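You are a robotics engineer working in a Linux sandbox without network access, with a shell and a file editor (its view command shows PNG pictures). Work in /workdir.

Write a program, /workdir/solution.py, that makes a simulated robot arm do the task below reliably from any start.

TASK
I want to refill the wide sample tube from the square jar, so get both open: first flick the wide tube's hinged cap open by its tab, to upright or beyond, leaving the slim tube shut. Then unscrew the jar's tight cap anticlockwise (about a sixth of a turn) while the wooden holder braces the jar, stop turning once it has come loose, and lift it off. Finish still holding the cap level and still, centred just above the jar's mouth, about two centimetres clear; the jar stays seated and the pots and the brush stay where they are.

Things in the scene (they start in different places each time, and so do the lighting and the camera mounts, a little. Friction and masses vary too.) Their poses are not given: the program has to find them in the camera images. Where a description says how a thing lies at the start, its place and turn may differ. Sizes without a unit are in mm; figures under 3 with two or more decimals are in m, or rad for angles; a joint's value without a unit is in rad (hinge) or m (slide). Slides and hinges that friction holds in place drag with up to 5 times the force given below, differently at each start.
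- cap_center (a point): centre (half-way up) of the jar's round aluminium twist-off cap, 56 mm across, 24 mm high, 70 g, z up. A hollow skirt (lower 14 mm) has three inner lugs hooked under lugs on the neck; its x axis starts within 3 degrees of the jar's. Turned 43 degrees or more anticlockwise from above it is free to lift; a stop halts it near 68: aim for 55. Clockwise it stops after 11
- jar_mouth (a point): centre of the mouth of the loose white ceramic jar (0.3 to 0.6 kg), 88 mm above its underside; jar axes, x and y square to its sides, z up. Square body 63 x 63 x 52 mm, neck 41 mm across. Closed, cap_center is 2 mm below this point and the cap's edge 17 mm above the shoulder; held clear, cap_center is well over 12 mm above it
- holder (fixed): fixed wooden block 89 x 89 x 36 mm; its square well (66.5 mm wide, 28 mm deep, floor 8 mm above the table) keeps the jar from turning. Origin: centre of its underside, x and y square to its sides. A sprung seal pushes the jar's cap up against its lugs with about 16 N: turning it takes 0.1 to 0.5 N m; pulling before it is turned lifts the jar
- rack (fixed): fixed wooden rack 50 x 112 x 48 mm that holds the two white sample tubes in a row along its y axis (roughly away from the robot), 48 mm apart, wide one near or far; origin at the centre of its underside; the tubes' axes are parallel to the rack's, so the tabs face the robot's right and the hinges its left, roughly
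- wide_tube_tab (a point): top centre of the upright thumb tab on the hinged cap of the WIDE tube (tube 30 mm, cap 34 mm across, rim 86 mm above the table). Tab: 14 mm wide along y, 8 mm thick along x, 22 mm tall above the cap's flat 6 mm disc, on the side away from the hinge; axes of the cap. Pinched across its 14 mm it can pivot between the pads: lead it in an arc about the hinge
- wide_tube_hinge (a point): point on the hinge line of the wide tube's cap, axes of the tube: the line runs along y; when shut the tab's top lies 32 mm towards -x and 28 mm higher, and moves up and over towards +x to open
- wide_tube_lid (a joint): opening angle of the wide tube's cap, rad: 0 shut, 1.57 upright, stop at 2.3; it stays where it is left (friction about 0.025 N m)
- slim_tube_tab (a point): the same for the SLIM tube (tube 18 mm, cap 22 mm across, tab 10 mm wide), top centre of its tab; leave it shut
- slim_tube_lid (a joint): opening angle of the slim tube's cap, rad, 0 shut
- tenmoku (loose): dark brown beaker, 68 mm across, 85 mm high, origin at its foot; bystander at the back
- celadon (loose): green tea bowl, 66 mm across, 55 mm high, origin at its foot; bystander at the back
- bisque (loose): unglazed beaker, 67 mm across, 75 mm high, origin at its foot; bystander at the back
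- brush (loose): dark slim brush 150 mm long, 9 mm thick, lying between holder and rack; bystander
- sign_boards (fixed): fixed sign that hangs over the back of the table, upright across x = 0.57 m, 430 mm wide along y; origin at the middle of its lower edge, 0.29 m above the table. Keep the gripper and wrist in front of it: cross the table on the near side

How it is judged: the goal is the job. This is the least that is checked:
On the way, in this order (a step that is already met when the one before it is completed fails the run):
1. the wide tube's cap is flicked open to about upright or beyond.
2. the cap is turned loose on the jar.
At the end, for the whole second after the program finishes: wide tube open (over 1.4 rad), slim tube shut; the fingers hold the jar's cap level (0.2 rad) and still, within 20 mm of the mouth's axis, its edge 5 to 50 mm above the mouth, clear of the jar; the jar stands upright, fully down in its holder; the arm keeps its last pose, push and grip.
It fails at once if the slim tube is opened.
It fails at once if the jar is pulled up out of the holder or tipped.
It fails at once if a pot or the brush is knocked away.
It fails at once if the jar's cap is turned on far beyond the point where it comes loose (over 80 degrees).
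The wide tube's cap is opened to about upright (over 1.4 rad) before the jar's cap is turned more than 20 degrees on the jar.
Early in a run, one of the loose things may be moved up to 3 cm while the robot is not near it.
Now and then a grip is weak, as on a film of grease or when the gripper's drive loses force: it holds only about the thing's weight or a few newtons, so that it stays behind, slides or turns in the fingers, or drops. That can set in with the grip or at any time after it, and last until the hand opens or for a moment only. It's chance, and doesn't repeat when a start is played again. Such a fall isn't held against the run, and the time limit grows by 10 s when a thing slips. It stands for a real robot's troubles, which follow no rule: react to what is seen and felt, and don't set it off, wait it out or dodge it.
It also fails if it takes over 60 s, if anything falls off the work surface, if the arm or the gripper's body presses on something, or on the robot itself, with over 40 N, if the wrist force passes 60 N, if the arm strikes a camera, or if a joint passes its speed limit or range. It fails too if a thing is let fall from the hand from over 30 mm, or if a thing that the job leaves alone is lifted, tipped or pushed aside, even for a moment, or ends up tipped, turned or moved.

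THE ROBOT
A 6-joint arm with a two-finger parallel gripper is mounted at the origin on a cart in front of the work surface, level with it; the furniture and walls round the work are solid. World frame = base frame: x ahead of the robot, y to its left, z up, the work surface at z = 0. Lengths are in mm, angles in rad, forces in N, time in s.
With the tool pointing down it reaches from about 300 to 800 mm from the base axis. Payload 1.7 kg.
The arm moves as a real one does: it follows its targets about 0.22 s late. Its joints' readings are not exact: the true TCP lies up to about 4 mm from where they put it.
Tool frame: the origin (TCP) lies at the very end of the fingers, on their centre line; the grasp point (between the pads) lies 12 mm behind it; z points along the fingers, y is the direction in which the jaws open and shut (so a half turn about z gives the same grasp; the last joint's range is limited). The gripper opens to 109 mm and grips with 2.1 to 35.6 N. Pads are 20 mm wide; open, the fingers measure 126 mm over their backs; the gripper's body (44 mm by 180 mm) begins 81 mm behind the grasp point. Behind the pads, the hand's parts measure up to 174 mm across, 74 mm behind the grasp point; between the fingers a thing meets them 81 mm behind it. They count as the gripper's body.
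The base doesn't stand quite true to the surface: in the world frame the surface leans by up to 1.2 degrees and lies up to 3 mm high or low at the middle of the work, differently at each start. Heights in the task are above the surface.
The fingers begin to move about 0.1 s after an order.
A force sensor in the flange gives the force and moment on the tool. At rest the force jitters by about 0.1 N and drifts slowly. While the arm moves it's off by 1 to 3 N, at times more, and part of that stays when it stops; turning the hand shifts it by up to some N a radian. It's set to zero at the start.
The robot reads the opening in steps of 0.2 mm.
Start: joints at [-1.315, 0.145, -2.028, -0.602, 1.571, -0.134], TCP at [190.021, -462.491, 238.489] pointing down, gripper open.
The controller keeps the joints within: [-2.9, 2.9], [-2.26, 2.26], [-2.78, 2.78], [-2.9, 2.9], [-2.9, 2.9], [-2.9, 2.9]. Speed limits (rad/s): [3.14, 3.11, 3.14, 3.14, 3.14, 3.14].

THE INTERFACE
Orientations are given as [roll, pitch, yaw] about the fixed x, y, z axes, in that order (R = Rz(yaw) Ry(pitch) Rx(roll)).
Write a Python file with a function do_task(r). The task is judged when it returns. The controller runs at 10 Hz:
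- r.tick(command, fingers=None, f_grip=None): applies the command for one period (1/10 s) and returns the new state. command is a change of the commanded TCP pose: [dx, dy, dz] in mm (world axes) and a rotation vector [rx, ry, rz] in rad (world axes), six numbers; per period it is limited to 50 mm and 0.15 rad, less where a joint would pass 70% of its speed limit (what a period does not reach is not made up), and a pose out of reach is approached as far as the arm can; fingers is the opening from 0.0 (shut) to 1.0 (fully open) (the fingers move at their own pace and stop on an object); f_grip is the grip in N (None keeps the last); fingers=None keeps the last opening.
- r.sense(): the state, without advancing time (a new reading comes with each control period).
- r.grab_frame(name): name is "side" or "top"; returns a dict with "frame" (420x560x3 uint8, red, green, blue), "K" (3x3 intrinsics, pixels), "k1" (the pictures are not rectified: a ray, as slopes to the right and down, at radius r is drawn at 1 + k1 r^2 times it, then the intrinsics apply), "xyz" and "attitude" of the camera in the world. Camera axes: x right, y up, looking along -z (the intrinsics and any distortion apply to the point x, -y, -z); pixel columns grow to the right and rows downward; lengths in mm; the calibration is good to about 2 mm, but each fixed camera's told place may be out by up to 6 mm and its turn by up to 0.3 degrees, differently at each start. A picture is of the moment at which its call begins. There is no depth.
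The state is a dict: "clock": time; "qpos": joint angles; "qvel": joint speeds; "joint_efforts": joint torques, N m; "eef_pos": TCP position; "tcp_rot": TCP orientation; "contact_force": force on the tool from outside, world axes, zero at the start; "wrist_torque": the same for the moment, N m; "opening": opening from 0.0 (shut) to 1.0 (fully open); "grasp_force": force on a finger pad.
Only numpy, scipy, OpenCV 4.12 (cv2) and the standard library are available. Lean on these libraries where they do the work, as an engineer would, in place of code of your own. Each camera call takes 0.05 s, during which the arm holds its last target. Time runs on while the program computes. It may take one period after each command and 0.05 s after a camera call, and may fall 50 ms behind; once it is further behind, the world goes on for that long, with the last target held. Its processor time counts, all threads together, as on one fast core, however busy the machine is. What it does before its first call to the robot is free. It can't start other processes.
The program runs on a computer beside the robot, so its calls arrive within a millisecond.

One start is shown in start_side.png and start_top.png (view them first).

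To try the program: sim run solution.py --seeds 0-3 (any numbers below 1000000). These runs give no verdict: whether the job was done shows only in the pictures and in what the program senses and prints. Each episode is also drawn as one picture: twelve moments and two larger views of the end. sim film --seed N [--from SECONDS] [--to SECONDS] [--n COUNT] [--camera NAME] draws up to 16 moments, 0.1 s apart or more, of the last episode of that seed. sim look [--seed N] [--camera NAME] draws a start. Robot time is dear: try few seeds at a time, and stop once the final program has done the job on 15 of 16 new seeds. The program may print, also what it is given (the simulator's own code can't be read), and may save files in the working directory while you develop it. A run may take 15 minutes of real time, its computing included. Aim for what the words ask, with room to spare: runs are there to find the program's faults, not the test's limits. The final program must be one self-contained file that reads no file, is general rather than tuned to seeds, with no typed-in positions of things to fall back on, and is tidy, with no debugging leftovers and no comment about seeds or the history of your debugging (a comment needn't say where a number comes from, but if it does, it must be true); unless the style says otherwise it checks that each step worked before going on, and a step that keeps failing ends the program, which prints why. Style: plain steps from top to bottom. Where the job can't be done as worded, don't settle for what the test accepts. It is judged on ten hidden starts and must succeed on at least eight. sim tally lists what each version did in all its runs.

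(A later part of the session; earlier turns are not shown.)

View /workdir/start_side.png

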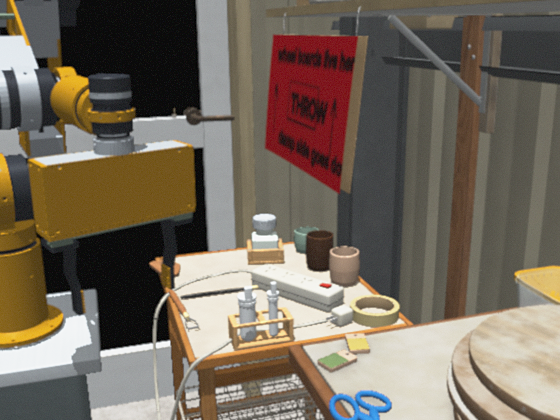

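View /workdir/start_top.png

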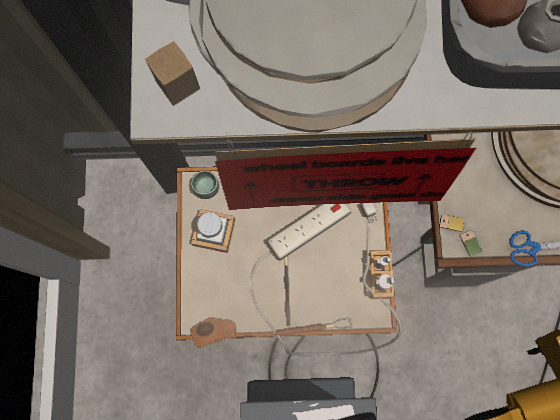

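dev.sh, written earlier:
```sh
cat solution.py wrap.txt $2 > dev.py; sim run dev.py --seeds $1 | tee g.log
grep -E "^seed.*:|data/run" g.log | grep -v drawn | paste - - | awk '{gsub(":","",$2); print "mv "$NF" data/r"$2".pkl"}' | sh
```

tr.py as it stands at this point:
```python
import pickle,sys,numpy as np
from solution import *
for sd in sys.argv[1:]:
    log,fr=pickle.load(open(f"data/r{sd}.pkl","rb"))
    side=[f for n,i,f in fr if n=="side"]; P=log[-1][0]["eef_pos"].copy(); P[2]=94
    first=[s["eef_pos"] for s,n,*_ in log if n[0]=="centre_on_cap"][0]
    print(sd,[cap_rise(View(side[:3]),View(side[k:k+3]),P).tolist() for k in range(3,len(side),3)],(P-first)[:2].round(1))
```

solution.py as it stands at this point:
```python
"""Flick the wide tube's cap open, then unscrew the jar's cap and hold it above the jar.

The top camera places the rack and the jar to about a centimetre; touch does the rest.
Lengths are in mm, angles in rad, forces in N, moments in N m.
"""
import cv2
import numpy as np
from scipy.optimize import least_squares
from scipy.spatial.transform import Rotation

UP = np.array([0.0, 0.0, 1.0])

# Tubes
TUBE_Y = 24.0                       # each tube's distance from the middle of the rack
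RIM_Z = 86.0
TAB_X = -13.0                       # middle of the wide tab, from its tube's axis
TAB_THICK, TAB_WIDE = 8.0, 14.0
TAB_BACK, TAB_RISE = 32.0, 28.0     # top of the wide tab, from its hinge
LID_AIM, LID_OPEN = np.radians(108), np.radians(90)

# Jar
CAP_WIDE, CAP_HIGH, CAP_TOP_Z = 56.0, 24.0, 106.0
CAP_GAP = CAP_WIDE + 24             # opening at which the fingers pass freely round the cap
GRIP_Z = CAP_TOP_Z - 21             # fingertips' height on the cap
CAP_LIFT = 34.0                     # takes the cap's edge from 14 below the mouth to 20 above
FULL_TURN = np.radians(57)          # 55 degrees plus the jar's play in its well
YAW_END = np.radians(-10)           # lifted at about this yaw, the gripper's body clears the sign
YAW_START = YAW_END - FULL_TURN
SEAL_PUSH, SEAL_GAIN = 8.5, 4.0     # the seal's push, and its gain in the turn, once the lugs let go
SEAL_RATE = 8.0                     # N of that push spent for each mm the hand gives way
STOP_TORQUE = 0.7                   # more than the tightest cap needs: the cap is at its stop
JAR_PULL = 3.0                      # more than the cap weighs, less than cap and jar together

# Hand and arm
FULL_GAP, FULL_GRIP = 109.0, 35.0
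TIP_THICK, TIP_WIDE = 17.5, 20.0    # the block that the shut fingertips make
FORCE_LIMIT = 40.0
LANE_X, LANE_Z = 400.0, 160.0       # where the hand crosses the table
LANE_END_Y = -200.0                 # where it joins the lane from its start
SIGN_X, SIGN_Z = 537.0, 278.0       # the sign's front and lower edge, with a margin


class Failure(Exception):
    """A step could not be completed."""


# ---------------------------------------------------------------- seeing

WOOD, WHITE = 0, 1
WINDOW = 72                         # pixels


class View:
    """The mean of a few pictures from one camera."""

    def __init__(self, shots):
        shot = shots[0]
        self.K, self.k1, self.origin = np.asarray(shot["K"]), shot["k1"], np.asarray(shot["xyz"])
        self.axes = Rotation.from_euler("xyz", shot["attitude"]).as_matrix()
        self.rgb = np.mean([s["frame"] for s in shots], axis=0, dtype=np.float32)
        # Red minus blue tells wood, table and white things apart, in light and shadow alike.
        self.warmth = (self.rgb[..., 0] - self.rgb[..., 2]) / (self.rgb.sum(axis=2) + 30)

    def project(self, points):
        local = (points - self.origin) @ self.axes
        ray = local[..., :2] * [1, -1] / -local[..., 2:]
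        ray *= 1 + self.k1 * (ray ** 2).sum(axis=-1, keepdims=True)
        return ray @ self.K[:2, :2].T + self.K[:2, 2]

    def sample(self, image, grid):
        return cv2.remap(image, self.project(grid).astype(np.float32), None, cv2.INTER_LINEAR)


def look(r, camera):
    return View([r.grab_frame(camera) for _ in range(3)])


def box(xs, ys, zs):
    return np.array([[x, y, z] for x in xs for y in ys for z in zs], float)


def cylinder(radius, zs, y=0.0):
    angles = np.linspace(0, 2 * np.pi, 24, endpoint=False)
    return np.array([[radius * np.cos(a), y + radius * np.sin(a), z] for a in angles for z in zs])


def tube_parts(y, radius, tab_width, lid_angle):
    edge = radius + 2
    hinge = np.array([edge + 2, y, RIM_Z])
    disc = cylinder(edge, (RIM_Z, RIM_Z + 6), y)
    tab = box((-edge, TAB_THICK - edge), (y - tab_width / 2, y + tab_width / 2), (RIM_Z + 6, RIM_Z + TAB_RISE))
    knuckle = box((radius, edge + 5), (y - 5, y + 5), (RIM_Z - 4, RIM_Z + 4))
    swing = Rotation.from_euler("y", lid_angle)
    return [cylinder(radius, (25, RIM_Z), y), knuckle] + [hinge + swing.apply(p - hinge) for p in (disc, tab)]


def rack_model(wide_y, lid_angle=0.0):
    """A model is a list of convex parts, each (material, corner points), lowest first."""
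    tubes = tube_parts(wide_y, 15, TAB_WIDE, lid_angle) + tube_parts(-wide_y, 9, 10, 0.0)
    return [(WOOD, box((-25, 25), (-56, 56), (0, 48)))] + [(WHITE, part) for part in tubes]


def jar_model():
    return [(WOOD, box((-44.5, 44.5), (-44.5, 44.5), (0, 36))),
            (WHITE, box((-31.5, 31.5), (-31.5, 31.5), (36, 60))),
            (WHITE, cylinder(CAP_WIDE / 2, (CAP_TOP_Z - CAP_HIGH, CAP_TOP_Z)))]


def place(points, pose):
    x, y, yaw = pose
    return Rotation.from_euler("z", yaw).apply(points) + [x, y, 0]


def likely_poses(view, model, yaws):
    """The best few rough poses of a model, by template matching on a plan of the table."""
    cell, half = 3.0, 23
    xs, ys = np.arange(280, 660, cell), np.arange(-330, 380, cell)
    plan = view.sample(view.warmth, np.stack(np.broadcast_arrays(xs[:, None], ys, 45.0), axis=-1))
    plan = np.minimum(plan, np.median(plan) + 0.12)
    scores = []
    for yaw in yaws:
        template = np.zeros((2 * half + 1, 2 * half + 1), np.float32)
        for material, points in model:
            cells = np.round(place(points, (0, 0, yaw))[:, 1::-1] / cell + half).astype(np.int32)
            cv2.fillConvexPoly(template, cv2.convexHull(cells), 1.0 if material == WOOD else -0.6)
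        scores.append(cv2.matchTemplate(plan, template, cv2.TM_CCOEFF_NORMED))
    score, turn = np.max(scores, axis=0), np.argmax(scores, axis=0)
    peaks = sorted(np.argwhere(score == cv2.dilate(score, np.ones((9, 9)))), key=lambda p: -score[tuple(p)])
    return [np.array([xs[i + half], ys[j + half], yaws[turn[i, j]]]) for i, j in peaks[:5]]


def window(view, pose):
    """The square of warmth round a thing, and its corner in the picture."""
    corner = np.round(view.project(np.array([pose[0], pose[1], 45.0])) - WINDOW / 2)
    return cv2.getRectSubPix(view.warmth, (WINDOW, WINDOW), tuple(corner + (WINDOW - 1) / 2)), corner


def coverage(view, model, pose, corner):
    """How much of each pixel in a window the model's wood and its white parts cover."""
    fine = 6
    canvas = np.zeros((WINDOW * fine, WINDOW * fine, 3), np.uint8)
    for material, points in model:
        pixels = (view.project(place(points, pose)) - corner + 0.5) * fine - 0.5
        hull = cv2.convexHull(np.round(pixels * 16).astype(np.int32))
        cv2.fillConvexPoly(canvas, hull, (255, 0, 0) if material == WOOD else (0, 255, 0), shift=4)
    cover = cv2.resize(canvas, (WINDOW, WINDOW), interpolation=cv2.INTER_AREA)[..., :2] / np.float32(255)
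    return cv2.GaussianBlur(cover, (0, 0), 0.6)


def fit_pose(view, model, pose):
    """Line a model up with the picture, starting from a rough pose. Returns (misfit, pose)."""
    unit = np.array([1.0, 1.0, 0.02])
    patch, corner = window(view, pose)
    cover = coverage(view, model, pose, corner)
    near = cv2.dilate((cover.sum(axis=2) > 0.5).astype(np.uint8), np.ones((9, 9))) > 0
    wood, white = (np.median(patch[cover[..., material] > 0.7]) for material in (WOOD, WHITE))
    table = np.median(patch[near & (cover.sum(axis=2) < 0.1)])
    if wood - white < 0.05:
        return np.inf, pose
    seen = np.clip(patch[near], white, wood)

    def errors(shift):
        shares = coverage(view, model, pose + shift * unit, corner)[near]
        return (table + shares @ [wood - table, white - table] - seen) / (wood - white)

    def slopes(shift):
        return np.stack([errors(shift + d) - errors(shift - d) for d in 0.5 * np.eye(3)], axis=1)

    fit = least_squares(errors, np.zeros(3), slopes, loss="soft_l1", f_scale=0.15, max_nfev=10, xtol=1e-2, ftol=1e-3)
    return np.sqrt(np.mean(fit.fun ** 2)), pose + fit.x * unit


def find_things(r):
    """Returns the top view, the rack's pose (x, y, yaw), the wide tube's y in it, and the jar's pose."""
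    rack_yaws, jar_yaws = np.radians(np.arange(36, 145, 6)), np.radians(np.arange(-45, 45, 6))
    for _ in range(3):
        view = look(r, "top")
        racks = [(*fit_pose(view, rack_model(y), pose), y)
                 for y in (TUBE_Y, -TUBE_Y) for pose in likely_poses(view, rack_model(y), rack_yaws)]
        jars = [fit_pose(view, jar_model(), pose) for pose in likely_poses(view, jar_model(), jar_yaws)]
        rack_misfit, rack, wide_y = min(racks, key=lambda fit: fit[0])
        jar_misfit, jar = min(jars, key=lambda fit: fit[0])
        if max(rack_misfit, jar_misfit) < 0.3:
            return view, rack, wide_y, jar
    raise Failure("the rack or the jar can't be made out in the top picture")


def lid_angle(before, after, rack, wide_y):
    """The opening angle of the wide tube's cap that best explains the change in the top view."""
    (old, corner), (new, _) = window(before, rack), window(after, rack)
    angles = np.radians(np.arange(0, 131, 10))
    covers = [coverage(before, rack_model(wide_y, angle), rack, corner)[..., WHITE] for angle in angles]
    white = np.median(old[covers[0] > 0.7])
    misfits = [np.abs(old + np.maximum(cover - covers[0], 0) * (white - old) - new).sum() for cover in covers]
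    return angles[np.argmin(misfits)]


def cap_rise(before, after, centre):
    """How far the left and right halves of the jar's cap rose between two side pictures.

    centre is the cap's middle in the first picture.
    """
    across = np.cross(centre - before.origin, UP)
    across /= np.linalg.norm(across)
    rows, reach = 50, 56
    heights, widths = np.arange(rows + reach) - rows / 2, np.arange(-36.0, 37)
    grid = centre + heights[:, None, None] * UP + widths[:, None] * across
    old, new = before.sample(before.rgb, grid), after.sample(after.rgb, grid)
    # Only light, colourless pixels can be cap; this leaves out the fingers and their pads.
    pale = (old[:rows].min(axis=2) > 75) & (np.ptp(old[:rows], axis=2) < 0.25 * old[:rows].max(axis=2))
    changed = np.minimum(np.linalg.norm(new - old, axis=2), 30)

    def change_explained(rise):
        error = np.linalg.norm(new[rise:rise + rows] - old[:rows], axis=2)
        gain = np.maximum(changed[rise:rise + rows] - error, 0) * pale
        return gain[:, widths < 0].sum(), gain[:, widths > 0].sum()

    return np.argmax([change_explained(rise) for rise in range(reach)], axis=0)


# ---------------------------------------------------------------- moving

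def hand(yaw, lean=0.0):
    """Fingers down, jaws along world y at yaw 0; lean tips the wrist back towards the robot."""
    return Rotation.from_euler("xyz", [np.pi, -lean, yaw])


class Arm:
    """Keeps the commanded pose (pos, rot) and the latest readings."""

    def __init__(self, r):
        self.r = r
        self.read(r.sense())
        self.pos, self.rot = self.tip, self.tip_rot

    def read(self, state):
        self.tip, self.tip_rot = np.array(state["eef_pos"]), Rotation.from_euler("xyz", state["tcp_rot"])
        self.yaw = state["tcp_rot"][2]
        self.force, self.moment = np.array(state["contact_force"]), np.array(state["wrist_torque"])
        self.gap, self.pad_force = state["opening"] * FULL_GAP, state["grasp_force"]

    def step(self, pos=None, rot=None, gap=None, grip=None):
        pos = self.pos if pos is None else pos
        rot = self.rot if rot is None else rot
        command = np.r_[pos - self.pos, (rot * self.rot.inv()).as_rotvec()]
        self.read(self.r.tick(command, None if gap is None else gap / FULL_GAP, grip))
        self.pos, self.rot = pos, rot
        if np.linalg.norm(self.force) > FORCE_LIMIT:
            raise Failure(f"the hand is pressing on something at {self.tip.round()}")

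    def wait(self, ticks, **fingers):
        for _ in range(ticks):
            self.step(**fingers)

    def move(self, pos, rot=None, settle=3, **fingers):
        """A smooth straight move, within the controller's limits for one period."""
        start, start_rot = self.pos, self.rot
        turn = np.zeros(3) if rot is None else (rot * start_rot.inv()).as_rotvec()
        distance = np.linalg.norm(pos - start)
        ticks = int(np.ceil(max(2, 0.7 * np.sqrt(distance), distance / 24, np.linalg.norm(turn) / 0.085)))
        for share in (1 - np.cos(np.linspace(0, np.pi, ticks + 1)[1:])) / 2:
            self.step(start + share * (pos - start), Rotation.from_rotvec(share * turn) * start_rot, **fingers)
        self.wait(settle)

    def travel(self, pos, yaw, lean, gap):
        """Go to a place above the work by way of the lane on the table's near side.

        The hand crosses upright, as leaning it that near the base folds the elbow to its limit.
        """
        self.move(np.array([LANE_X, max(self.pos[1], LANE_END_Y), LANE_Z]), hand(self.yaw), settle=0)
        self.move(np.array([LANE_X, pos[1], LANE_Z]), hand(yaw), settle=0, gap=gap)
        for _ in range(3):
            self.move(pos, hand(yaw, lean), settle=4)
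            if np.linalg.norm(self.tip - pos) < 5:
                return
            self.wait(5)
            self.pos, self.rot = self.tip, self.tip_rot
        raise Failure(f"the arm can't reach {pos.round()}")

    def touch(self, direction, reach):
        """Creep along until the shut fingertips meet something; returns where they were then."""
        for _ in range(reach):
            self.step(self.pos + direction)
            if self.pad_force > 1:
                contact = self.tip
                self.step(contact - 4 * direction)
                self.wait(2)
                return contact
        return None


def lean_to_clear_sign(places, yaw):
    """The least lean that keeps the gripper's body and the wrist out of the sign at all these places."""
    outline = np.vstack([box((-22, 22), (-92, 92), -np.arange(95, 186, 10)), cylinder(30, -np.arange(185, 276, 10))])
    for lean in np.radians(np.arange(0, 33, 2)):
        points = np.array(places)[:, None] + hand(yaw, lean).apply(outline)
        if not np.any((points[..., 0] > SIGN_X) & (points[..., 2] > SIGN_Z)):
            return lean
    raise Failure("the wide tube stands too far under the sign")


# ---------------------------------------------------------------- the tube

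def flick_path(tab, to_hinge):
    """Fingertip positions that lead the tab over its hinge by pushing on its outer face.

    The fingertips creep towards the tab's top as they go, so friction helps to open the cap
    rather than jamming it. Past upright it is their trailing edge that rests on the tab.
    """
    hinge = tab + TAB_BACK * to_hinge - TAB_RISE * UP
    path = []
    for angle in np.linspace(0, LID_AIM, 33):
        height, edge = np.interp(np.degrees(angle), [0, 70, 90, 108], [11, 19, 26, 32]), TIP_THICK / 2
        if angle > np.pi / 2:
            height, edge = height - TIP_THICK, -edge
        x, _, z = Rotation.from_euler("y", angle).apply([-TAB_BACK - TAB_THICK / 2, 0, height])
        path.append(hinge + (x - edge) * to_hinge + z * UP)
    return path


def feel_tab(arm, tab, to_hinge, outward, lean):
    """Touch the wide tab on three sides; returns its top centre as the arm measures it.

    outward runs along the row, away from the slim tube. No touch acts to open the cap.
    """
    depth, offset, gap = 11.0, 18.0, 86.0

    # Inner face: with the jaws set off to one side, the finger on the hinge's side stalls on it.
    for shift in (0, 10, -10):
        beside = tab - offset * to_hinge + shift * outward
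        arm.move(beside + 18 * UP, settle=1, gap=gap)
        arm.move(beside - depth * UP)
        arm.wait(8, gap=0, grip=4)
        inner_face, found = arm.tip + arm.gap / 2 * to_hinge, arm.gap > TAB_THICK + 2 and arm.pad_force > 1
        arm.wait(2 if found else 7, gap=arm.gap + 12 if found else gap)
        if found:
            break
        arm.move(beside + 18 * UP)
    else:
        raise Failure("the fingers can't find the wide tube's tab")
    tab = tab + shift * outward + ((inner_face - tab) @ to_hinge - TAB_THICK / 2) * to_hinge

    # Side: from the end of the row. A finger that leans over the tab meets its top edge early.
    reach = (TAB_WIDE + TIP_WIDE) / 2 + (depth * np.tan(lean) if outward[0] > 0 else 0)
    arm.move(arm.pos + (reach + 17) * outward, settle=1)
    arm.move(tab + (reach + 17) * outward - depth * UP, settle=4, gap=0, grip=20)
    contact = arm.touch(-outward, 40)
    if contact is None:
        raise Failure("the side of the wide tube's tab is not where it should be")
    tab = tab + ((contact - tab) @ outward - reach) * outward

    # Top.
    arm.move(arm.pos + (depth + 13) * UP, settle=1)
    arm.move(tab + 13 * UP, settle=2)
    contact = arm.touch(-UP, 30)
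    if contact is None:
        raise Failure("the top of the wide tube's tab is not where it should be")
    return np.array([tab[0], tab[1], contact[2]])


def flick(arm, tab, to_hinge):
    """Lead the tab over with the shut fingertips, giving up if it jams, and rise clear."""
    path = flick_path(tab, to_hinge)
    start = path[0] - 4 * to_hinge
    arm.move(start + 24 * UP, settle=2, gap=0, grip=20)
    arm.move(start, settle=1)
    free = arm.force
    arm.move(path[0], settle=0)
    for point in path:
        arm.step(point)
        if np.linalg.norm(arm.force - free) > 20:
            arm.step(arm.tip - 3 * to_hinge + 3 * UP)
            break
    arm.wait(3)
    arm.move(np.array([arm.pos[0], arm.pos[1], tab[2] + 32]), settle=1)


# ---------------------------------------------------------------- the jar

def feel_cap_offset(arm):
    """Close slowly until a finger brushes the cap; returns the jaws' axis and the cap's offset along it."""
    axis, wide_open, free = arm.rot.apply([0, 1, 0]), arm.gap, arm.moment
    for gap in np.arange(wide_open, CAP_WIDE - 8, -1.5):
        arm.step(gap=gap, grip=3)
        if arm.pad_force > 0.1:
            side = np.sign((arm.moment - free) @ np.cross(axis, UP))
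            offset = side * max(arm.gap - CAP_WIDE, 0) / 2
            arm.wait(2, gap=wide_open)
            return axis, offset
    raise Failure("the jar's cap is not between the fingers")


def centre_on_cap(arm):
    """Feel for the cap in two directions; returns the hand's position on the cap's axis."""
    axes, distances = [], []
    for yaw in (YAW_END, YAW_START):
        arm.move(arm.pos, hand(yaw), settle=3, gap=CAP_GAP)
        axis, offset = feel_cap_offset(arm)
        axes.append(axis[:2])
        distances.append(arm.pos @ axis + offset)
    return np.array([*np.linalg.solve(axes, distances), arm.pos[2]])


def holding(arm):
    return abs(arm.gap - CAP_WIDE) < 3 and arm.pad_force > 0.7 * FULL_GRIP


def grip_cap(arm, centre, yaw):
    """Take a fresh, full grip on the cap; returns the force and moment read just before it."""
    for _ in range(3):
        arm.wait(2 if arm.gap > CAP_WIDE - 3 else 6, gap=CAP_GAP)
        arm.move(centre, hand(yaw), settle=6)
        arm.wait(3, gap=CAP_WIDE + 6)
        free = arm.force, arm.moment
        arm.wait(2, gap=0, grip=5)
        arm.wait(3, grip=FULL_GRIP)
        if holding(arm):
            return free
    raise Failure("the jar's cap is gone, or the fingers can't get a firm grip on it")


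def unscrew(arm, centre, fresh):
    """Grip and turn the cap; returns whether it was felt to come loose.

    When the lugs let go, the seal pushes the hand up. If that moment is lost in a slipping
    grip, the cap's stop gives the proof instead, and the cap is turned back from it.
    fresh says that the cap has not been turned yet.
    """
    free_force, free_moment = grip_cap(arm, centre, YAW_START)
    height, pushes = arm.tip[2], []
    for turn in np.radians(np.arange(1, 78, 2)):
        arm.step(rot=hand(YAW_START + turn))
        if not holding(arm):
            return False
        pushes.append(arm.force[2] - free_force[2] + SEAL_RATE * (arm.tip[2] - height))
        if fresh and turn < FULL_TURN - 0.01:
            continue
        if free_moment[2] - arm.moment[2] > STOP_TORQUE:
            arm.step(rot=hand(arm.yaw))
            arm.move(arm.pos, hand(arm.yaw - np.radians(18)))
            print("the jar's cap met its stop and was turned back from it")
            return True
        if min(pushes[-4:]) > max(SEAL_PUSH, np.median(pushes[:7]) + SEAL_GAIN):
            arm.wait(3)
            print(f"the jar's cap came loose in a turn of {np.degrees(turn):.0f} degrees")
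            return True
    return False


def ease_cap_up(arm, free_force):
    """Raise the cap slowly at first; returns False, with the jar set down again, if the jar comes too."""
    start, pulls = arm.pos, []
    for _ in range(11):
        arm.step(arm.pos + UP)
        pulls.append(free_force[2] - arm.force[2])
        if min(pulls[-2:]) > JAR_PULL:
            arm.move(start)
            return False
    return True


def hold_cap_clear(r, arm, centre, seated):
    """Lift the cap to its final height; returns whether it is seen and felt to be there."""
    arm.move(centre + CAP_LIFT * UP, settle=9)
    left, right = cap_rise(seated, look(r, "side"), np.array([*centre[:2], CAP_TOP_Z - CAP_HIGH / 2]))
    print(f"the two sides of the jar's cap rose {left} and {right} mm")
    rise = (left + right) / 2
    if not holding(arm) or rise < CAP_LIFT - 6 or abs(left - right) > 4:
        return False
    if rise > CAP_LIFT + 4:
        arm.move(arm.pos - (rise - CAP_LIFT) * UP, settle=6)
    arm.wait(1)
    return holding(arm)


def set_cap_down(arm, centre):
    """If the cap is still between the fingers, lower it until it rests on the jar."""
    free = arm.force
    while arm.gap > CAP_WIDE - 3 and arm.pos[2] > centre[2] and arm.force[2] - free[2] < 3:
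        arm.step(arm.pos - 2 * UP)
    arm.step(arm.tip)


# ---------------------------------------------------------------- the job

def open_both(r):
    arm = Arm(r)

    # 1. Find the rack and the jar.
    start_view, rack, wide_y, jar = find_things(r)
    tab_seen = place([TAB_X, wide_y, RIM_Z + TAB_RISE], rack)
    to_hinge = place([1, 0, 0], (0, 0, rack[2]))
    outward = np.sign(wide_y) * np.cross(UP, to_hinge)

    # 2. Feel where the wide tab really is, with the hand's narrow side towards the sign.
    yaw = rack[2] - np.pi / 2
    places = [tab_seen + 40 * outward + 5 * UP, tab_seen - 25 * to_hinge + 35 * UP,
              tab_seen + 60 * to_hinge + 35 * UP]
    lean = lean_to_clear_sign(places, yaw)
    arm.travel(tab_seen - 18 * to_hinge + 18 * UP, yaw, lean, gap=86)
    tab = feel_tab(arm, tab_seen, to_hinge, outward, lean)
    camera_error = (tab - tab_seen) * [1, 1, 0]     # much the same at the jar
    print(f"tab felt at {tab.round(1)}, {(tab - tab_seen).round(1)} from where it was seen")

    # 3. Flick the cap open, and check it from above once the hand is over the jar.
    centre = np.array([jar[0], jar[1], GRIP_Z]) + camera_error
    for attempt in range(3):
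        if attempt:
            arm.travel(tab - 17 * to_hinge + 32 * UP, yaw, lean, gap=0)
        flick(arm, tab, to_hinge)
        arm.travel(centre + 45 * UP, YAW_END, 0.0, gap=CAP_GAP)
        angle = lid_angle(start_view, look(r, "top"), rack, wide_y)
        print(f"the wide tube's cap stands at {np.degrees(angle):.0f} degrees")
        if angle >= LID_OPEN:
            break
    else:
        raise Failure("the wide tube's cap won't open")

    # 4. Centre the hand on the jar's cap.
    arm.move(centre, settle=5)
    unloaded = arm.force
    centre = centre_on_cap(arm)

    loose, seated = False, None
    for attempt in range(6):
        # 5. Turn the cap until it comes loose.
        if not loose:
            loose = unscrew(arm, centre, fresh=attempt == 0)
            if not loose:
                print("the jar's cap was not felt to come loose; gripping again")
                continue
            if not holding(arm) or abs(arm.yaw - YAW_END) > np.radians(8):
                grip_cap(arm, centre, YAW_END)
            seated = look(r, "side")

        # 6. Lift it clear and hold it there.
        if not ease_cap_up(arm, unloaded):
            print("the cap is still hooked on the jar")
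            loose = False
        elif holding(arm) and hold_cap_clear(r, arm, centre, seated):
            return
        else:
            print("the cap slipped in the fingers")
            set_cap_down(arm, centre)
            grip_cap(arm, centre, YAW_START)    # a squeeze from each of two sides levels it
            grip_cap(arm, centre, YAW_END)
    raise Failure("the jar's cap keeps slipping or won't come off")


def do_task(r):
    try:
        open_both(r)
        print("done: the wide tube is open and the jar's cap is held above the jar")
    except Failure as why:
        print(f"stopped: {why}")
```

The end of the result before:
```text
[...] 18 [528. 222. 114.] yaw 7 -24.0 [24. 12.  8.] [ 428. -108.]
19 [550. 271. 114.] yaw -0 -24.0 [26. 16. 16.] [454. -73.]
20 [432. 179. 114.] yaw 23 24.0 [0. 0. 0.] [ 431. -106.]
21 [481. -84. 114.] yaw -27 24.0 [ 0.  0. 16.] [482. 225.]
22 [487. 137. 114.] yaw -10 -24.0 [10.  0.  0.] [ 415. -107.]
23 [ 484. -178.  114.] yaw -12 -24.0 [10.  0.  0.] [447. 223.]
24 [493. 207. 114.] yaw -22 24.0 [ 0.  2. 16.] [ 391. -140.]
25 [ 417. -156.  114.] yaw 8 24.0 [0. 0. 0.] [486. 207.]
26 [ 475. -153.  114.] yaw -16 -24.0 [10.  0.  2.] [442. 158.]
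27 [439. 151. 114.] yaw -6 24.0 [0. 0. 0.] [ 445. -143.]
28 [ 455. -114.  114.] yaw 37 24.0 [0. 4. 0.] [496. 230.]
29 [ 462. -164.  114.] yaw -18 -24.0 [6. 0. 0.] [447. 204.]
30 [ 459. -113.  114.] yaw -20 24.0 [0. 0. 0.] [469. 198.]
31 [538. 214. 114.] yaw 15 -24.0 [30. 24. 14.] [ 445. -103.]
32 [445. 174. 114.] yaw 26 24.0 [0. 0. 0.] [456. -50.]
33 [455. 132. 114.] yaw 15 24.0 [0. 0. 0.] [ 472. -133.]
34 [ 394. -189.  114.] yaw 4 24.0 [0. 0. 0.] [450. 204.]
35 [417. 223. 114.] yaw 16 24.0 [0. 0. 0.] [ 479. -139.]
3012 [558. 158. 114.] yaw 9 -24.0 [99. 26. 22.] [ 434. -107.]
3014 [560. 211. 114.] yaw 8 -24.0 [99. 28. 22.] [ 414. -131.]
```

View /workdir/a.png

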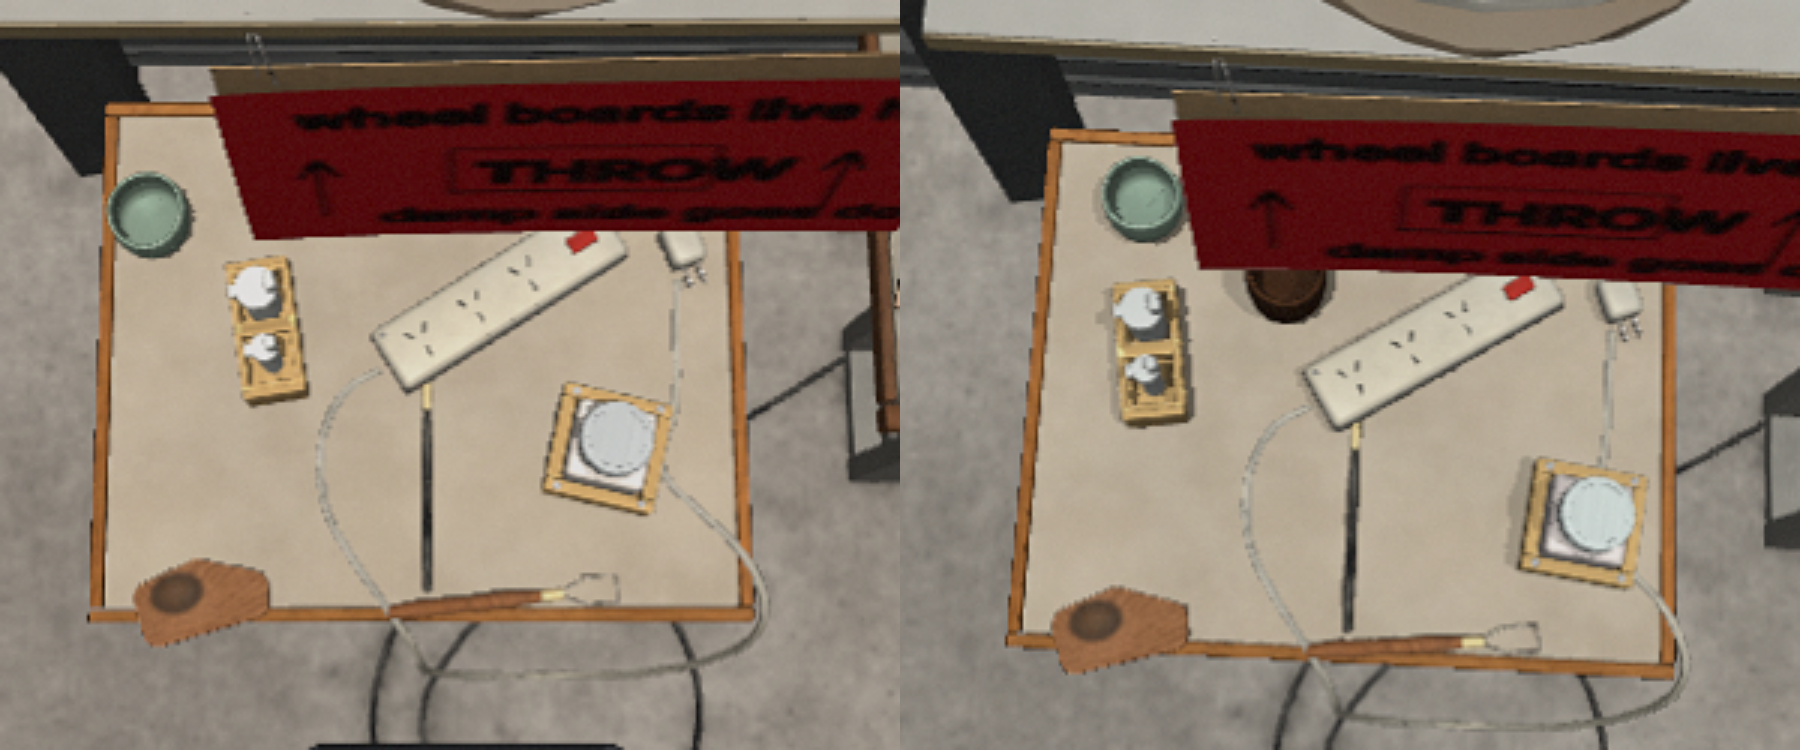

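```bash
cd /workdir; python3 - <<'E'
s=open("solution.py").read()
def rep(a,b):
    global s
    assert s.count(a)==1,a
    s=s.replace(a,b)
rep("np.arange(0, 33, 2)","np.arange(0, 47, 2)")
rep("def feel_tab(arm, tab, to_hinge, outward, lean):","def feel_tab(arm, tab, to_hinge, outward, yaw, lean):")
rep("    depth, offset, gap = 11.0, 18.0, 86.0\n","    offset, gap = 18.0, 86.0\n")
rep("        arm.move(beside - depth * UP)\n","        arm.move(beside - touch_depth(lean) * UP)\n")
rep("def feel_tab(",'''def touch_depth(lean):
    """How far below the tab's top to feel for it: about half-way, less as leaning dips a corner."""
    return 11 - 5 * np.sin(lean)


def feel_tab(''')
a=s.index("    reach = (TAB_WIDE"); b=s.index("    contact = arm.touch(-outward")
s=s[:a]+'''    side_lean = lean_to_clear_sign([tab + 42 * outward], yaw)
    depth, overhang = touch_depth(side_lean), side_lean if outward[0] > 0 else 0.0
    reach = TAB_WIDE / 2 + TIP_WIDE / 2 / np.cos(overhang) + depth * np.tan(overhang)
    arm.move(arm.pos + (reach + 17) * outward, hand(yaw, side_lean), settle=1)
    arm.move(tab + (reach + 17) * outward - depth * UP, settle=4, gap=0, grip=20)
'''+s[b:]
rep("    arm.move(tab + 13 * UP, settle=2)","    arm.move(tab + 13 * UP, hand(yaw, lean), settle=2)")
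rep('''    places = [tab_seen + 40 * outward + 5 * UP, tab_seen - 25 * to_hinge + 35 * UP,
              tab_seen + 60 * to_hinge + 35 * UP]
    lean = lean_to_clear_sign(places, yaw)
''','''    lean = lean_to_clear_sign([tab_seen + along * to_hinge + 35 * UP for along in (-25, 60)], yaw)
''')
rep("to_hinge, outward, lean)\n    camera","to_hinge, outward, yaw, lean)\n    camera")
open("solution.py","w").write(s)
E
sh dev.sh 3012,3014,4 | grep -v drawn; python3 - <<'E'
import pickle,numpy as np
from solution import *
np.set_printoptions(precision=1,suppress=True,linewidth=250)
O=np.vstack([box((-22,22),(-92,92),-np.arange(95,186,5)),cylinder(30,-np.arange(185,276,5))])
for sd in (3012,3014,4):
    log,_=pickle.load(open(f"data/r{sd}.pkl","rb")); w=[]
    for s,n,*_ in log:
        P=s["eef_pos"]+Rotation.from_euler("xyz",s["tcp_rot"]).apply(O); P=P[P[:,1]<160] if sd==4 else P
        if len(P): w.append((np.maximum(555-P[:,0],288-P[:,2]).min().round(1),n[0]))
    F=[s["contact_force"] for s,n,*_ in log if n[:2]==["flick","step"]]
    print(sd,"clear",min(w),"lean",np.degrees(min(s["tcp_rot"][1] for s,*_ in log)),np.linalg.norm(F-F[0],axis=1).max(),np.abs([s["qpos"] for s,*_ in log]).max(0))
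E
python3 tr.py 3012 3014 4
```

```text
seed 3012: ran (37.76 s, 0.16 s of it while the program computed)
  peaks (forces smoothed over 0.04 s; joint_speed as a share of its limit): {'wrist_N': 12.25, 'joint_speed': 0.46}
  printed:
    tab felt at [556.7 159.6 114.6], [-0.9  1.4  0.6] from where it was seen
    the wide tube's cap stands at 110 degrees
    the jar's cap came loose in a turn of 57 degrees
    the two sides of the jar's cap rose 34 and 35 mm
    done: the wide tube is open and the jar's cap is held above the jar
    data/run_298891.pkl
seed 3014: ran (38.28 s, 0.08 s of it while the program computed)
  peaks (forces smoothed over 0.04 s; joint_speed as a share of its limit): {'wrist_N': 11.09, 'joint_speed': 0.48}
  printed:
    tab felt at [559.6 199.  110.5], [ -0.7 -12.1  -3.5] from where it was seen
    the wide tube's cap stands at 100 degrees
    the jar's cap came loose in a turn of 57 degrees
    the two sides of the jar's cap rose 33 and 31 mm
    done: the wide tube is open and the jar's cap is held above the jar
    data/run_295245.pkl
seed 4: ran (36.2 s, 0.1 s of it while the program computed)
  peaks (forces smoothed over 0.04 s; joint_speed as a share of its limit): {'wrist_N': 12.69, 'joint_speed': 0.39}
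  printed:
    tab felt at [ 512.6 -148.9  118.1], [ 8.1 -3.1  4.1] from where it was seen
    the wide tube's cap stands at 110 degrees
    the jar's cap came loose in a turn of 57 degrees
    the two sides of the jar's cap rose 33 and 33 mm
    done: the wide tube is open and the jar's cap is held above the jar
    data/run_300668.pkl
3 run
3012 clear (np.float64(17.6), 'feel_tab') lean -32.486265863641854 4.272758663452531 [1.3 1.  2.5 2.1 1.6 0.8]
3014 clear (np.float64(19.8), 'feel_tab') lean -34.46971887906541 5.332755993316746 [1.3 1.  2.5 2.1 1.6 0.7]
4 clear (np.float64(9.2), 'travel') lean -18.307816676044972 2.1713326574262597 [1.3 0.7 2.5 1.7 1.6 1.4]
3012 [[34, 35]] [ 3.  -0.3]
3014 [[33, 31]] [ 4.3 -1.4]
4 [[32, 33]] [-0.8  1.7]
```

```bash
cd /workdir; md5sum solution.py; sim run solution.py --seeds 4000-4007 > v4.log; grep -v -e drawn -e printed v4.log | sed 's/(forces.*limit)//'
```

```text
892b5a8cf7962adcaf87daa07dea124c  solution.py
seed 4000: ran (42.59 s, 0.19 s of it while the program computed)
  peaks : {'wrist_N': 10.64, 'joint_speed': 0.63}
    tab felt at [568.2 184.8 112.2], [ 1.   3.3 -1.8] from where it was seen
    the wide tube's cap stands at 110 degrees
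    the jar's cap was not felt to come loose; gripping again
    the jar's cap came loose in a turn of 33 degrees
    the two sides of the jar's cap rose 34 and 34 mm
    done: the wide tube is open and the jar's cap is held above the jar
seed 4001: ran (36.23 s, 0.12 s of it while the program computed)
  peaks : {'wrist_N': 24.88, 'joint_speed': 0.39}
    tab felt at [412.4 120.6 113.5], [-0.2 -6.2 -0.5] from where it was seen
    the wide tube's cap stands at 110 degrees
    the jar's cap came loose in a turn of 57 degrees
    the two sides of the jar's cap rose 33 and 34 mm
    done: the wide tube is open and the jar's cap is held above the jar
seed 4002: ran (37.67 s, 0.17 s of it while the program computed)
  peaks : {'wrist_N': 11.24, 'joint_speed': 0.51}
    tab felt at [517.7 177.4 114.6], [0.8 3.8 0.6] from where it was seen
    the wide tube's cap stands at 110 degrees
    the jar's cap came loose in a turn of 57 degrees
    the two sides of the jar's cap rose 33 and 34 mm
    done: the wide tube is open and the jar's cap is held above the jar
seed 4003: ran (50.77 s, 0.17 s of it while the program computed)
  peaks : {'wrist_N': 18.9, 'joint_speed': 0.39}
    tab felt at [ 416.6 -153.4  114.3], [9.6 3.2 0.3] from where it was seen
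    the wide tube's cap stands at 110 degrees
    the jar's cap was not felt to come loose; gripping again
    the jar's cap was not felt to come loose; gripping again
    the jar's cap came loose in a turn of 35 degrees
    the cap slipped in the fingers
    the two sides of the jar's cap rose 33 and 33 mm
    done: the wide tube is open and the jar's cap is held above the jar
seed 4004: ran (36.98 s, 0.17 s of it while the program computed)
  peaks : {'wrist_N': 17.89, 'joint_speed': 0.39}
    tab felt at [ 423.9 -128.3  111.3], [ 0.9 -4.3 -2.7] from where it was seen
    the wide tube's cap stands at 110 degrees
    the jar's cap came loose in a turn of 57 degrees
    the two sides of the jar's cap rose 34 and 32 mm
    done: the wide tube is open and the jar's cap is held above the jar
seed 4005: ran (36.3 s, 0.1 s of it while the program computed)
  peaks : {'wrist_N': 17.83, 'joint_speed': 0.39}
    tab felt at [ 417.4 -176.8  112.3], [-2.2  3.2 -1.7] from where it was seen
    the wide tube's cap stands at 110 degrees
    the jar's cap came loose in a turn of 57 degrees
    the two sides of the jar's cap rose 33 and 33 mm
    done: the wide tube is open and the jar's cap is held above the jar
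seed 4006: ran (38.91 s, 0.11 s of it while the program computed)
  peaks : {'wrist_N': 17.22, 'joint_speed': 0.39}
    tab felt at [501.4 245.2 115.5], [ 1.6 -5.8  1.5] from where it was seen
    the wide tube's cap stands at 110 degrees
    the jar's cap came loose in a turn of 57 degrees
    the two sides of the jar's cap rose 33 and 32 mm
    done: the wide tube is open and the jar's cap is held above the jar
seed 4007: ran (36.98 s, 0.18 s of it while the program computed)
  peaks : {'wrist_N': 10.78, 'joint_speed': 0.39}
    tab felt at [478.1 180.  113. ], [ 8.1  3.5 -1. ] from where it was seen
    the wide tube's cap stands at 110 degrees
    the jar's cap came loose in a turn of 57 degrees
    the two sides of the jar's cap rose 33 and 32 mm
    done: the wide tube is open and the jar's cap is held above the jar
8 run
```

```bash
cd /workdir; sim run solution.py --seeds 4008-4015 > v5.log; grep -v -e drawn -e printed v5.log | sed 's/(forces.*limit)//'
cat > ends.py <<'E'
import cv2,glob,numpy as np
S=[]
for s in range(4000,4016):
    f=sorted(glob.glob(f"pics/film_*_{s}.png"))
    a=cv2.resize(cv2.imread(f[0])[850:1060,745:995],None,fx=2,fy=2,interpolation=cv2.INTER_CUBIC) if f else np.zeros((420,500,3),np.uint8)
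    cv2.putText(a,str(s),(5,20),0,.7,(0,255,0),2); S.append(a)
cv2.imwrite("ends.png",np.vstack([np.hstack(S[i:i+4]) for i in range(0,16,4)]))
E
python3 ends.py
```

View /workdir/ends.png

```text
seed 4008: ran (38.68 s, 0.18 s of it while the program computed)
  peaks : {'wrist_N': 11.84, 'joint_speed': 0.49}
    tab felt at [546.5 222.6 109.9], [-1.  -2.7 -4.1] from where it was seen
    the wide tube's cap stands at 110 degrees
    the jar's cap came loose in a turn of 57 degrees
    the two sides of the jar's cap rose 33 and 33 mm
    done: the wide tube is open and the jar's cap is held above the jar
seed 4009: ran (37.59 s, 0.19 s of it while the program computed)
  peaks : {'wrist_N': 11.53, 'joint_speed': 0.39}
    tab felt at [523.1 165.7 112.3], [-0.6 -0.2 -1.7] from where it was seen
    the wide tube's cap stands at 100 degrees
    the jar's cap came loose in a turn of 57 degrees
    the two sides of the jar's cap rose 34 and 35 mm
    done: the wide tube is open and the jar's cap is held above the jar
seed 4010: ran (37.11 s, 0.21 s of it while the program computed)
  peaks : {'wrist_N': 12.0, 'joint_speed': 0.39}
    tab felt at [519.  142.2 112.3], [ 2.1  5.1 -1.7] from where it was seen
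    the wide tube's cap stands at 110 degrees
    the jar's cap came loose in a turn of 57 degrees
    the two sides of the jar's cap rose 34 and 34 mm
    done: the wide tube is open and the jar's cap is held above the jar
seed 4011: ran (42.16 s, 0.16 s of it while the program computed)
  peaks : {'wrist_N': 16.26, 'joint_speed': 0.5}
    tab felt at [ 455.7 -155.6  113.2], [ 0.6 -3.1 -0.8] from where it was seen
    the wide tube's cap stands at 100 degrees
    the jar's cap was not felt to come loose; gripping again
    the jar's cap came loose in a turn of 27 degrees
    the two sides of the jar's cap rose 34 and 34 mm
    done: the wide tube is open and the jar's cap is held above the jar
seed 4012: ran (35.26 s, 0.16 s of it while the program computed)
  peaks : {'wrist_N': 20.82, 'joint_speed': 0.39}
    tab felt at [ 406.7 -155.2  117.2], [-4.9  0.2  3.2] from where it was seen
    the wide tube's cap stands at 110 degrees
    the jar's cap came loose in a turn of 57 degrees
    the two sides of the jar's cap rose 33 and 34 mm
    done: the wide tube is open and the jar's cap is held above the jar
seed 4013: ran (37.81 s, 0.11 s of it while the program computed)
  peaks : {'wrist_N': 21.33, 'joint_speed': 0.39}
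    tab felt at [475.  156.  114.6], [6.2 3.1 0.6] from where it was seen
    the wide tube's cap stands at 110 degrees
    the jar's cap came loose in a turn of 57 degrees
    the two sides of the jar's cap rose 33 and 34 mm
    done: the wide tube is open and the jar's cap is held above the jar
seed 4014: ran (35.99 s, 0.19 s of it while the program computed)
  peaks : {'wrist_N': 18.88, 'joint_speed': 0.4}
    tab felt at [ 463.2 -192.1  118.7], [-6.5  5.8  4.7] from where it was seen
    the wide tube's cap stands at 110 degrees
    the jar's cap came loose in a turn of 57 degrees
    the two sides of the jar's cap rose 32 and 33 mm
    done: the wide tube is open and the jar's cap is held above the jar
seed 4015: ran (36.94 s, 0.14 s of it while the program computed)
  peaks : {'wrist_N': 14.18, 'joint_speed': 0.39}
    tab felt at [ 457.8 -133.   110.1], [ 0.9  0.2 -3.9] from where it was seen
    the wide tube's cap stands at 110 degrees
    the jar's cap came loose in a turn of 57 degrees
    the two sides of the jar's cap rose 34 and 34 mm
    done: the wide tube is open and the jar's cap is held above the jar
8 run
```

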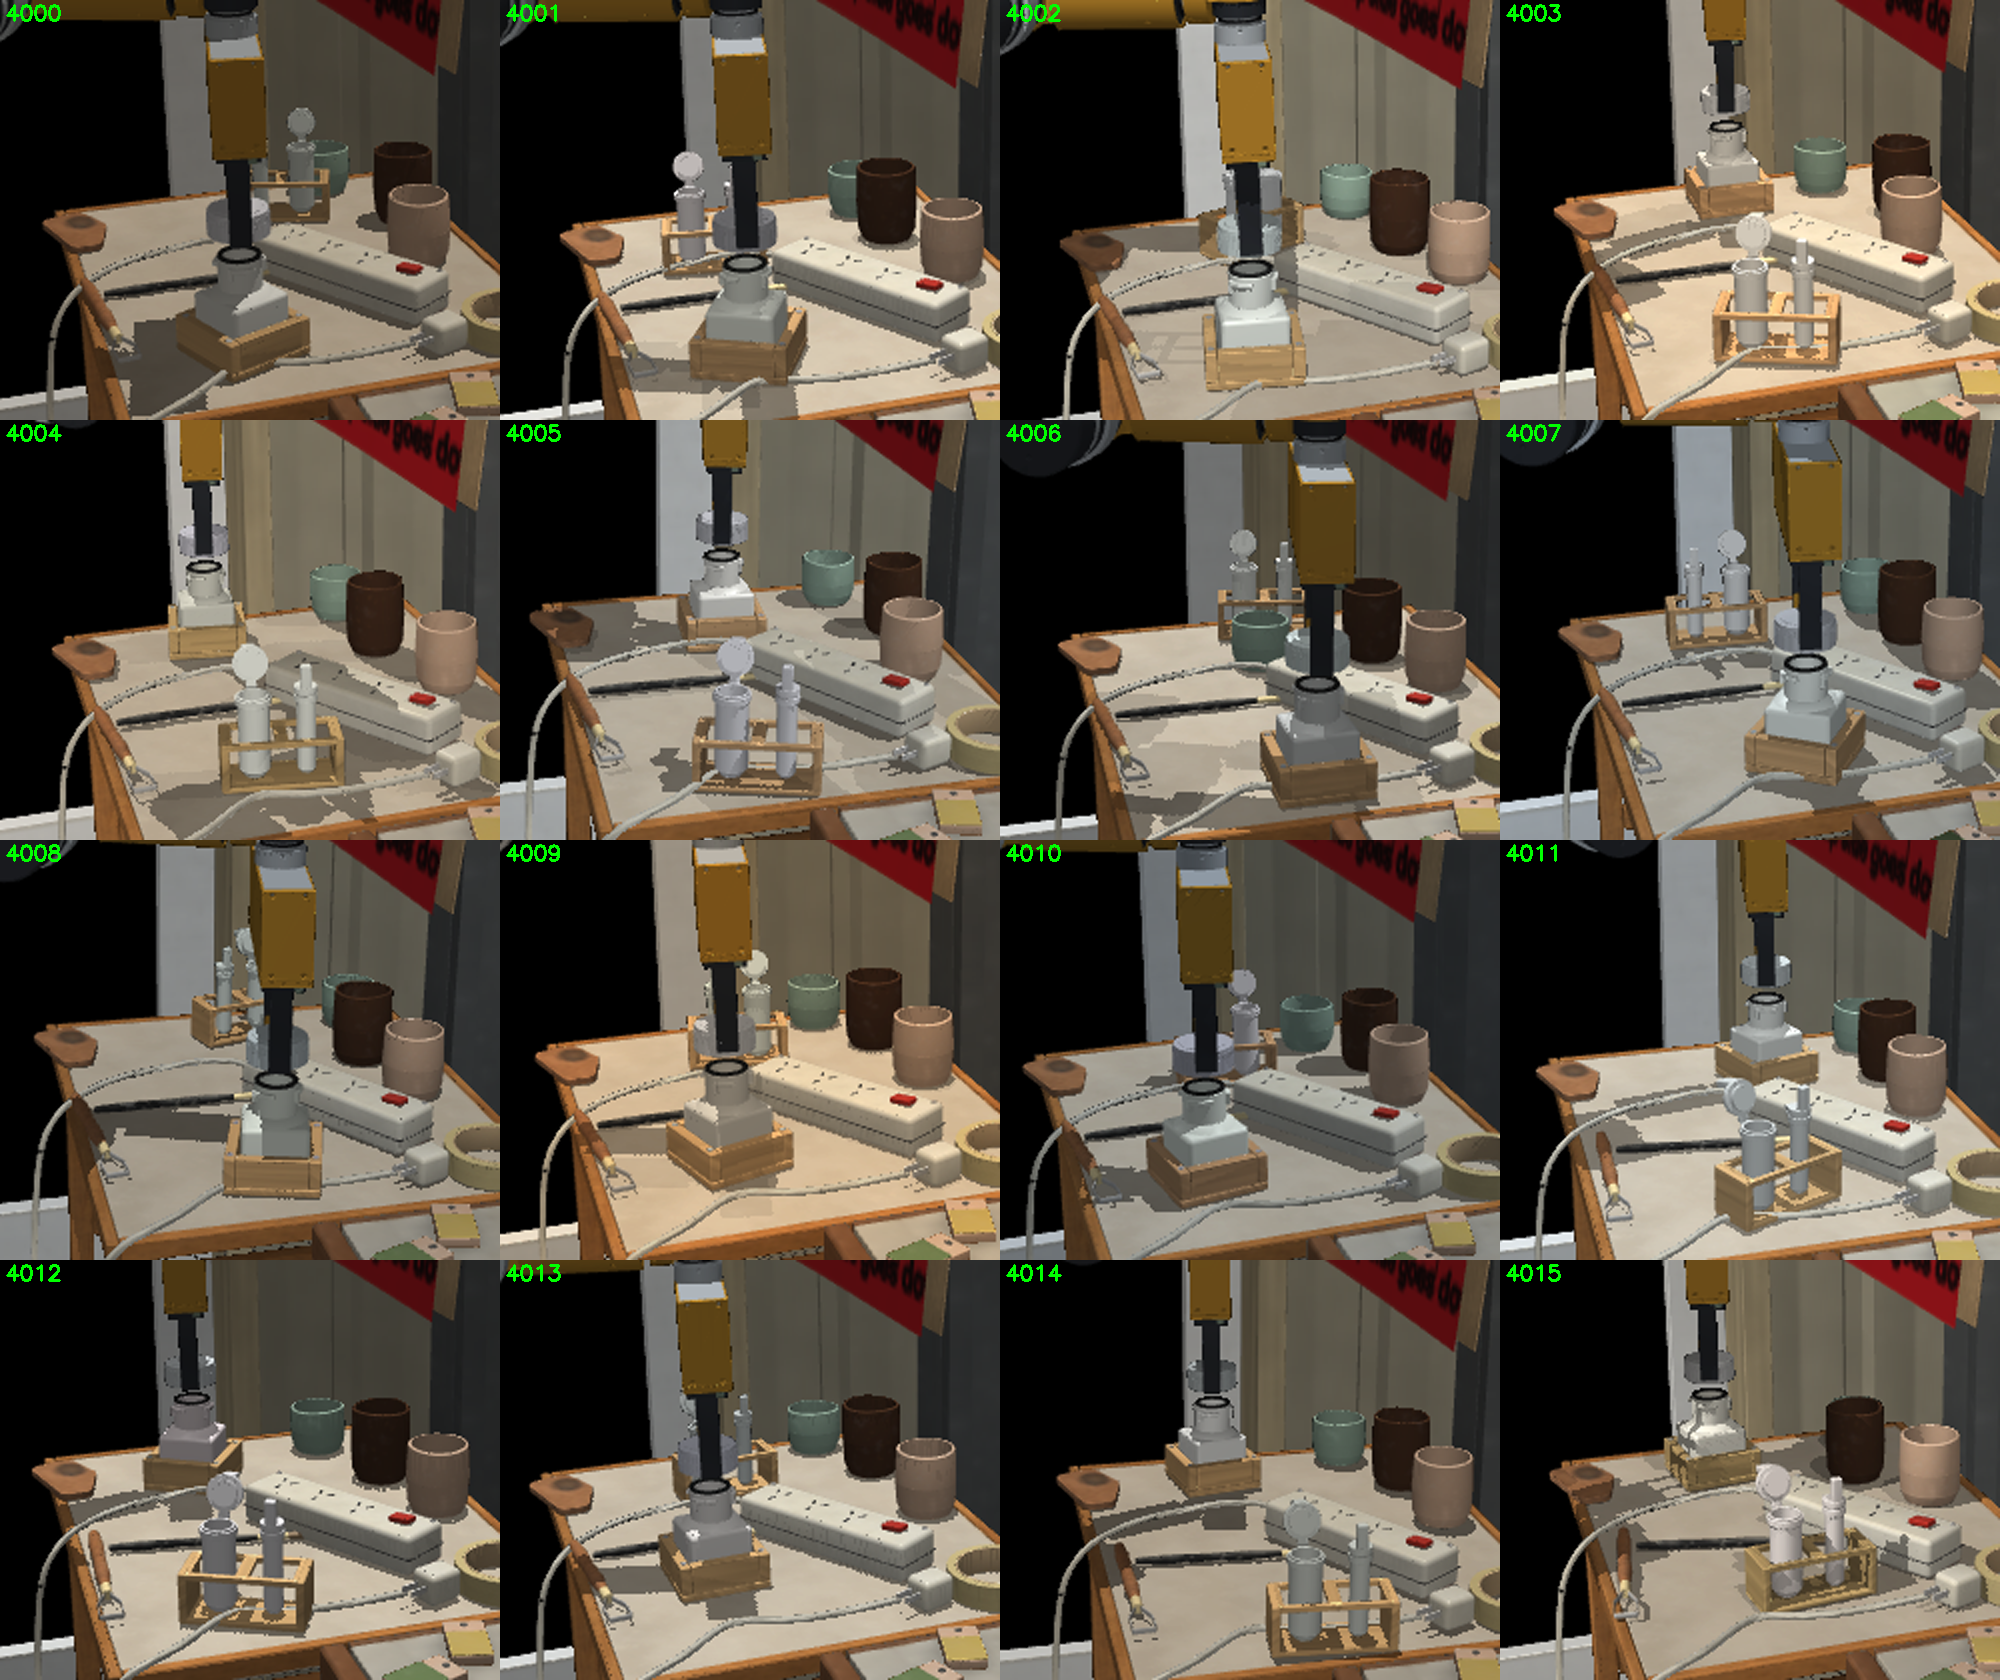

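```bash
cd /workdir; md5sum solution.py; sim tally solution.py | tail -20; grep -n -i -E "seed|pickle|open\(|debug" solution.py; sed -n '/^def open_both/,$p' solution.py; mkdir -p dev && mv *.txt *.log dev.* a.png b.png c.png m_*.png ends.* cam.py grab.py mont.py s2.py show.py sig.py t[0-9lnrv].py vis.py data dev/ 2>/dev/null; ls
```

```text
892b5a8cf7962adcaf87daa07dea124c  solution.py
versions 1-8: 48 runs
version 9, dev.py: 1 runs, on seeds 6; peak wrist force 14 N, highest fall 22 mm, largest shift of a thing to be left alone 0 mm
version 10, dev.py: 4 runs, on seeds 19,21,28,34; peak wrist force 19 N, highest fall 0 mm, largest shift of a thing to be left alone 0 mm
version 11, dev.py: 1 runs, on seeds 19; peak wrist force 10 N, highest fall 0 mm, largest shift of a thing to be left alone 0 mm
version 12, dev.py: 1 runs, on seeds 7; peak wrist force 22 N, highest fall 0 mm, largest shift of a thing to be left alone 0 mm
version 13, dev.py: 1 runs, on seeds 8; peak wrist force 19 N, highest fall 58 mm, largest shift of a thing to be left alone 0 mm
version 14, solution.py: 4 runs, on seeds 1000-1003; peak wrist force 19 N, highest fall 0 mm, largest shift of a thing to be left alone 0 mm
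version 15, dev.py: 2 runs, on seeds 1001-1002; peak wrist force 19 N, highest fall 0 mm, largest shift of a thing to be left alone 0 mm
version 16, solution.py: 8 runs, on seeds 1001-1002,2000-2005; peak wrist force 21 N, highest fall 0 mm, largest shift of a thing to be left alone 0 mm
version 17, dev.py: 1 runs, on seeds 2002; peak wrist force 13 N, highest fall 0 mm, largest shift of a thing to be left alone 0 mm
version 18, solution.py: 16 runs, on seeds 3000-3015; peak wrist force 23 N, highest fall 0 mm, largest shift of a thing to be left alone 0 mm
version 19, dev.py: 3 runs, on seeds 4,3012,3014; peak wrist force 13 N, highest fall 0 mm, largest shift of a thing to be left alone 0 mm
version 20, solution.py as it stands: 16 runs, on seeds 4000-4015; peak wrist force 25 N, highest fall 0 mm, largest shift of a thing to be left alone 0 mm
def open_both(r):
    arm = Arm(r)

    # 1. Find the rack and the jar.
    start_view, rack, wide_y, jar = find_things(r)
    tab_seen = place([TAB_X, wide_y, RIM_Z + TAB_RISE], rack)
    to_hinge = place([1, 0, 0], (0, 0, rack[2]))
    outward = np.sign(wide_y) * np.cross(UP, to_hinge)

    # 2. Feel where the wide tab really is, with the hand's narrow side towards the sign.
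    yaw = rack[2] - np.pi / 2
    lean = lean_to_clear_sign([tab_seen + along * to_hinge + 35 * UP for along in (-25, 60)], yaw)
    arm.travel(tab_seen - 18 * to_hinge + 18 * UP, yaw, lean, gap=86)
    tab = feel_tab(arm, tab_seen, to_hinge, outward, yaw, lean)
    camera_error = (tab - tab_seen) * [1, 1, 0]     # much the same at the jar
    print(f"tab felt at {tab.round(1)}, {(tab - tab_seen).round(1)} from where it was seen")

    # 3. Flick the cap open, and check it from above once the hand is over the jar.
    centre = np.array([jar[0], jar[1], GRIP_Z]) + camera_error
    for attempt in range(3):
        if attempt:
            arm.travel(tab - 17 * to_hinge + 32 * UP, yaw, lean, gap=0)
        flick(arm, tab, to_hinge)
        arm.travel(centre + 45 * UP, YAW_END, 0.0, gap=CAP_GAP)
        angle = lid_angle(start_view, look(r, "top"), rack, wide_y)
        print(f"the wide tube's cap stands at {np.degrees(angle):.0f} degrees")
        if angle >= LID_OPEN:
            break
    else:
        raise Failure("the wide tube's cap won't open")

    # 4. Centre the hand on the jar's cap.
    arm.move(centre, settle=5)
    unloaded = arm.force
    centre = centre_on_cap(arm)

    loose, seated = False, None
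    for attempt in range(6):
        # 5. Turn the cap until it comes loose.
        if not loose:
            loose = unscrew(arm, centre, fresh=attempt == 0)
            if not loose:
                print("the jar's cap was not felt to come loose; gripping again")
                continue
            if not holding(arm) or abs(arm.yaw - YAW_END) > np.radians(8):
                grip_cap(arm, centre, YAW_END)
            seated = look(r, "side")

        # 6. Lift it clear and hold it there.
        if not ease_cap_up(arm, unloaded):
            print("the cap is still hooked on the jar")
            loose = False
        elif holding(arm) and hold_cap_clear(r, arm, centre, seated):
            return
        else:
            print("the cap slipped in the fingers")
            set_cap_down(arm, centre)
            grip_cap(arm, centre, YAW_START)    # a squeeze from each of two sides levels it
            grip_cap(arm, centre, YAW_END)
    raise Failure("the jar's cap keeps slipping or won't come off")


def do_task(r):
    try:
        open_both(r)
        print("done: the wide tube is open and the jar's cap is held above the jar")
    except Failure as why:
        print(f"stopped: {why}")
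dev
pics
solution.py
start_side.png
start_top.png
```

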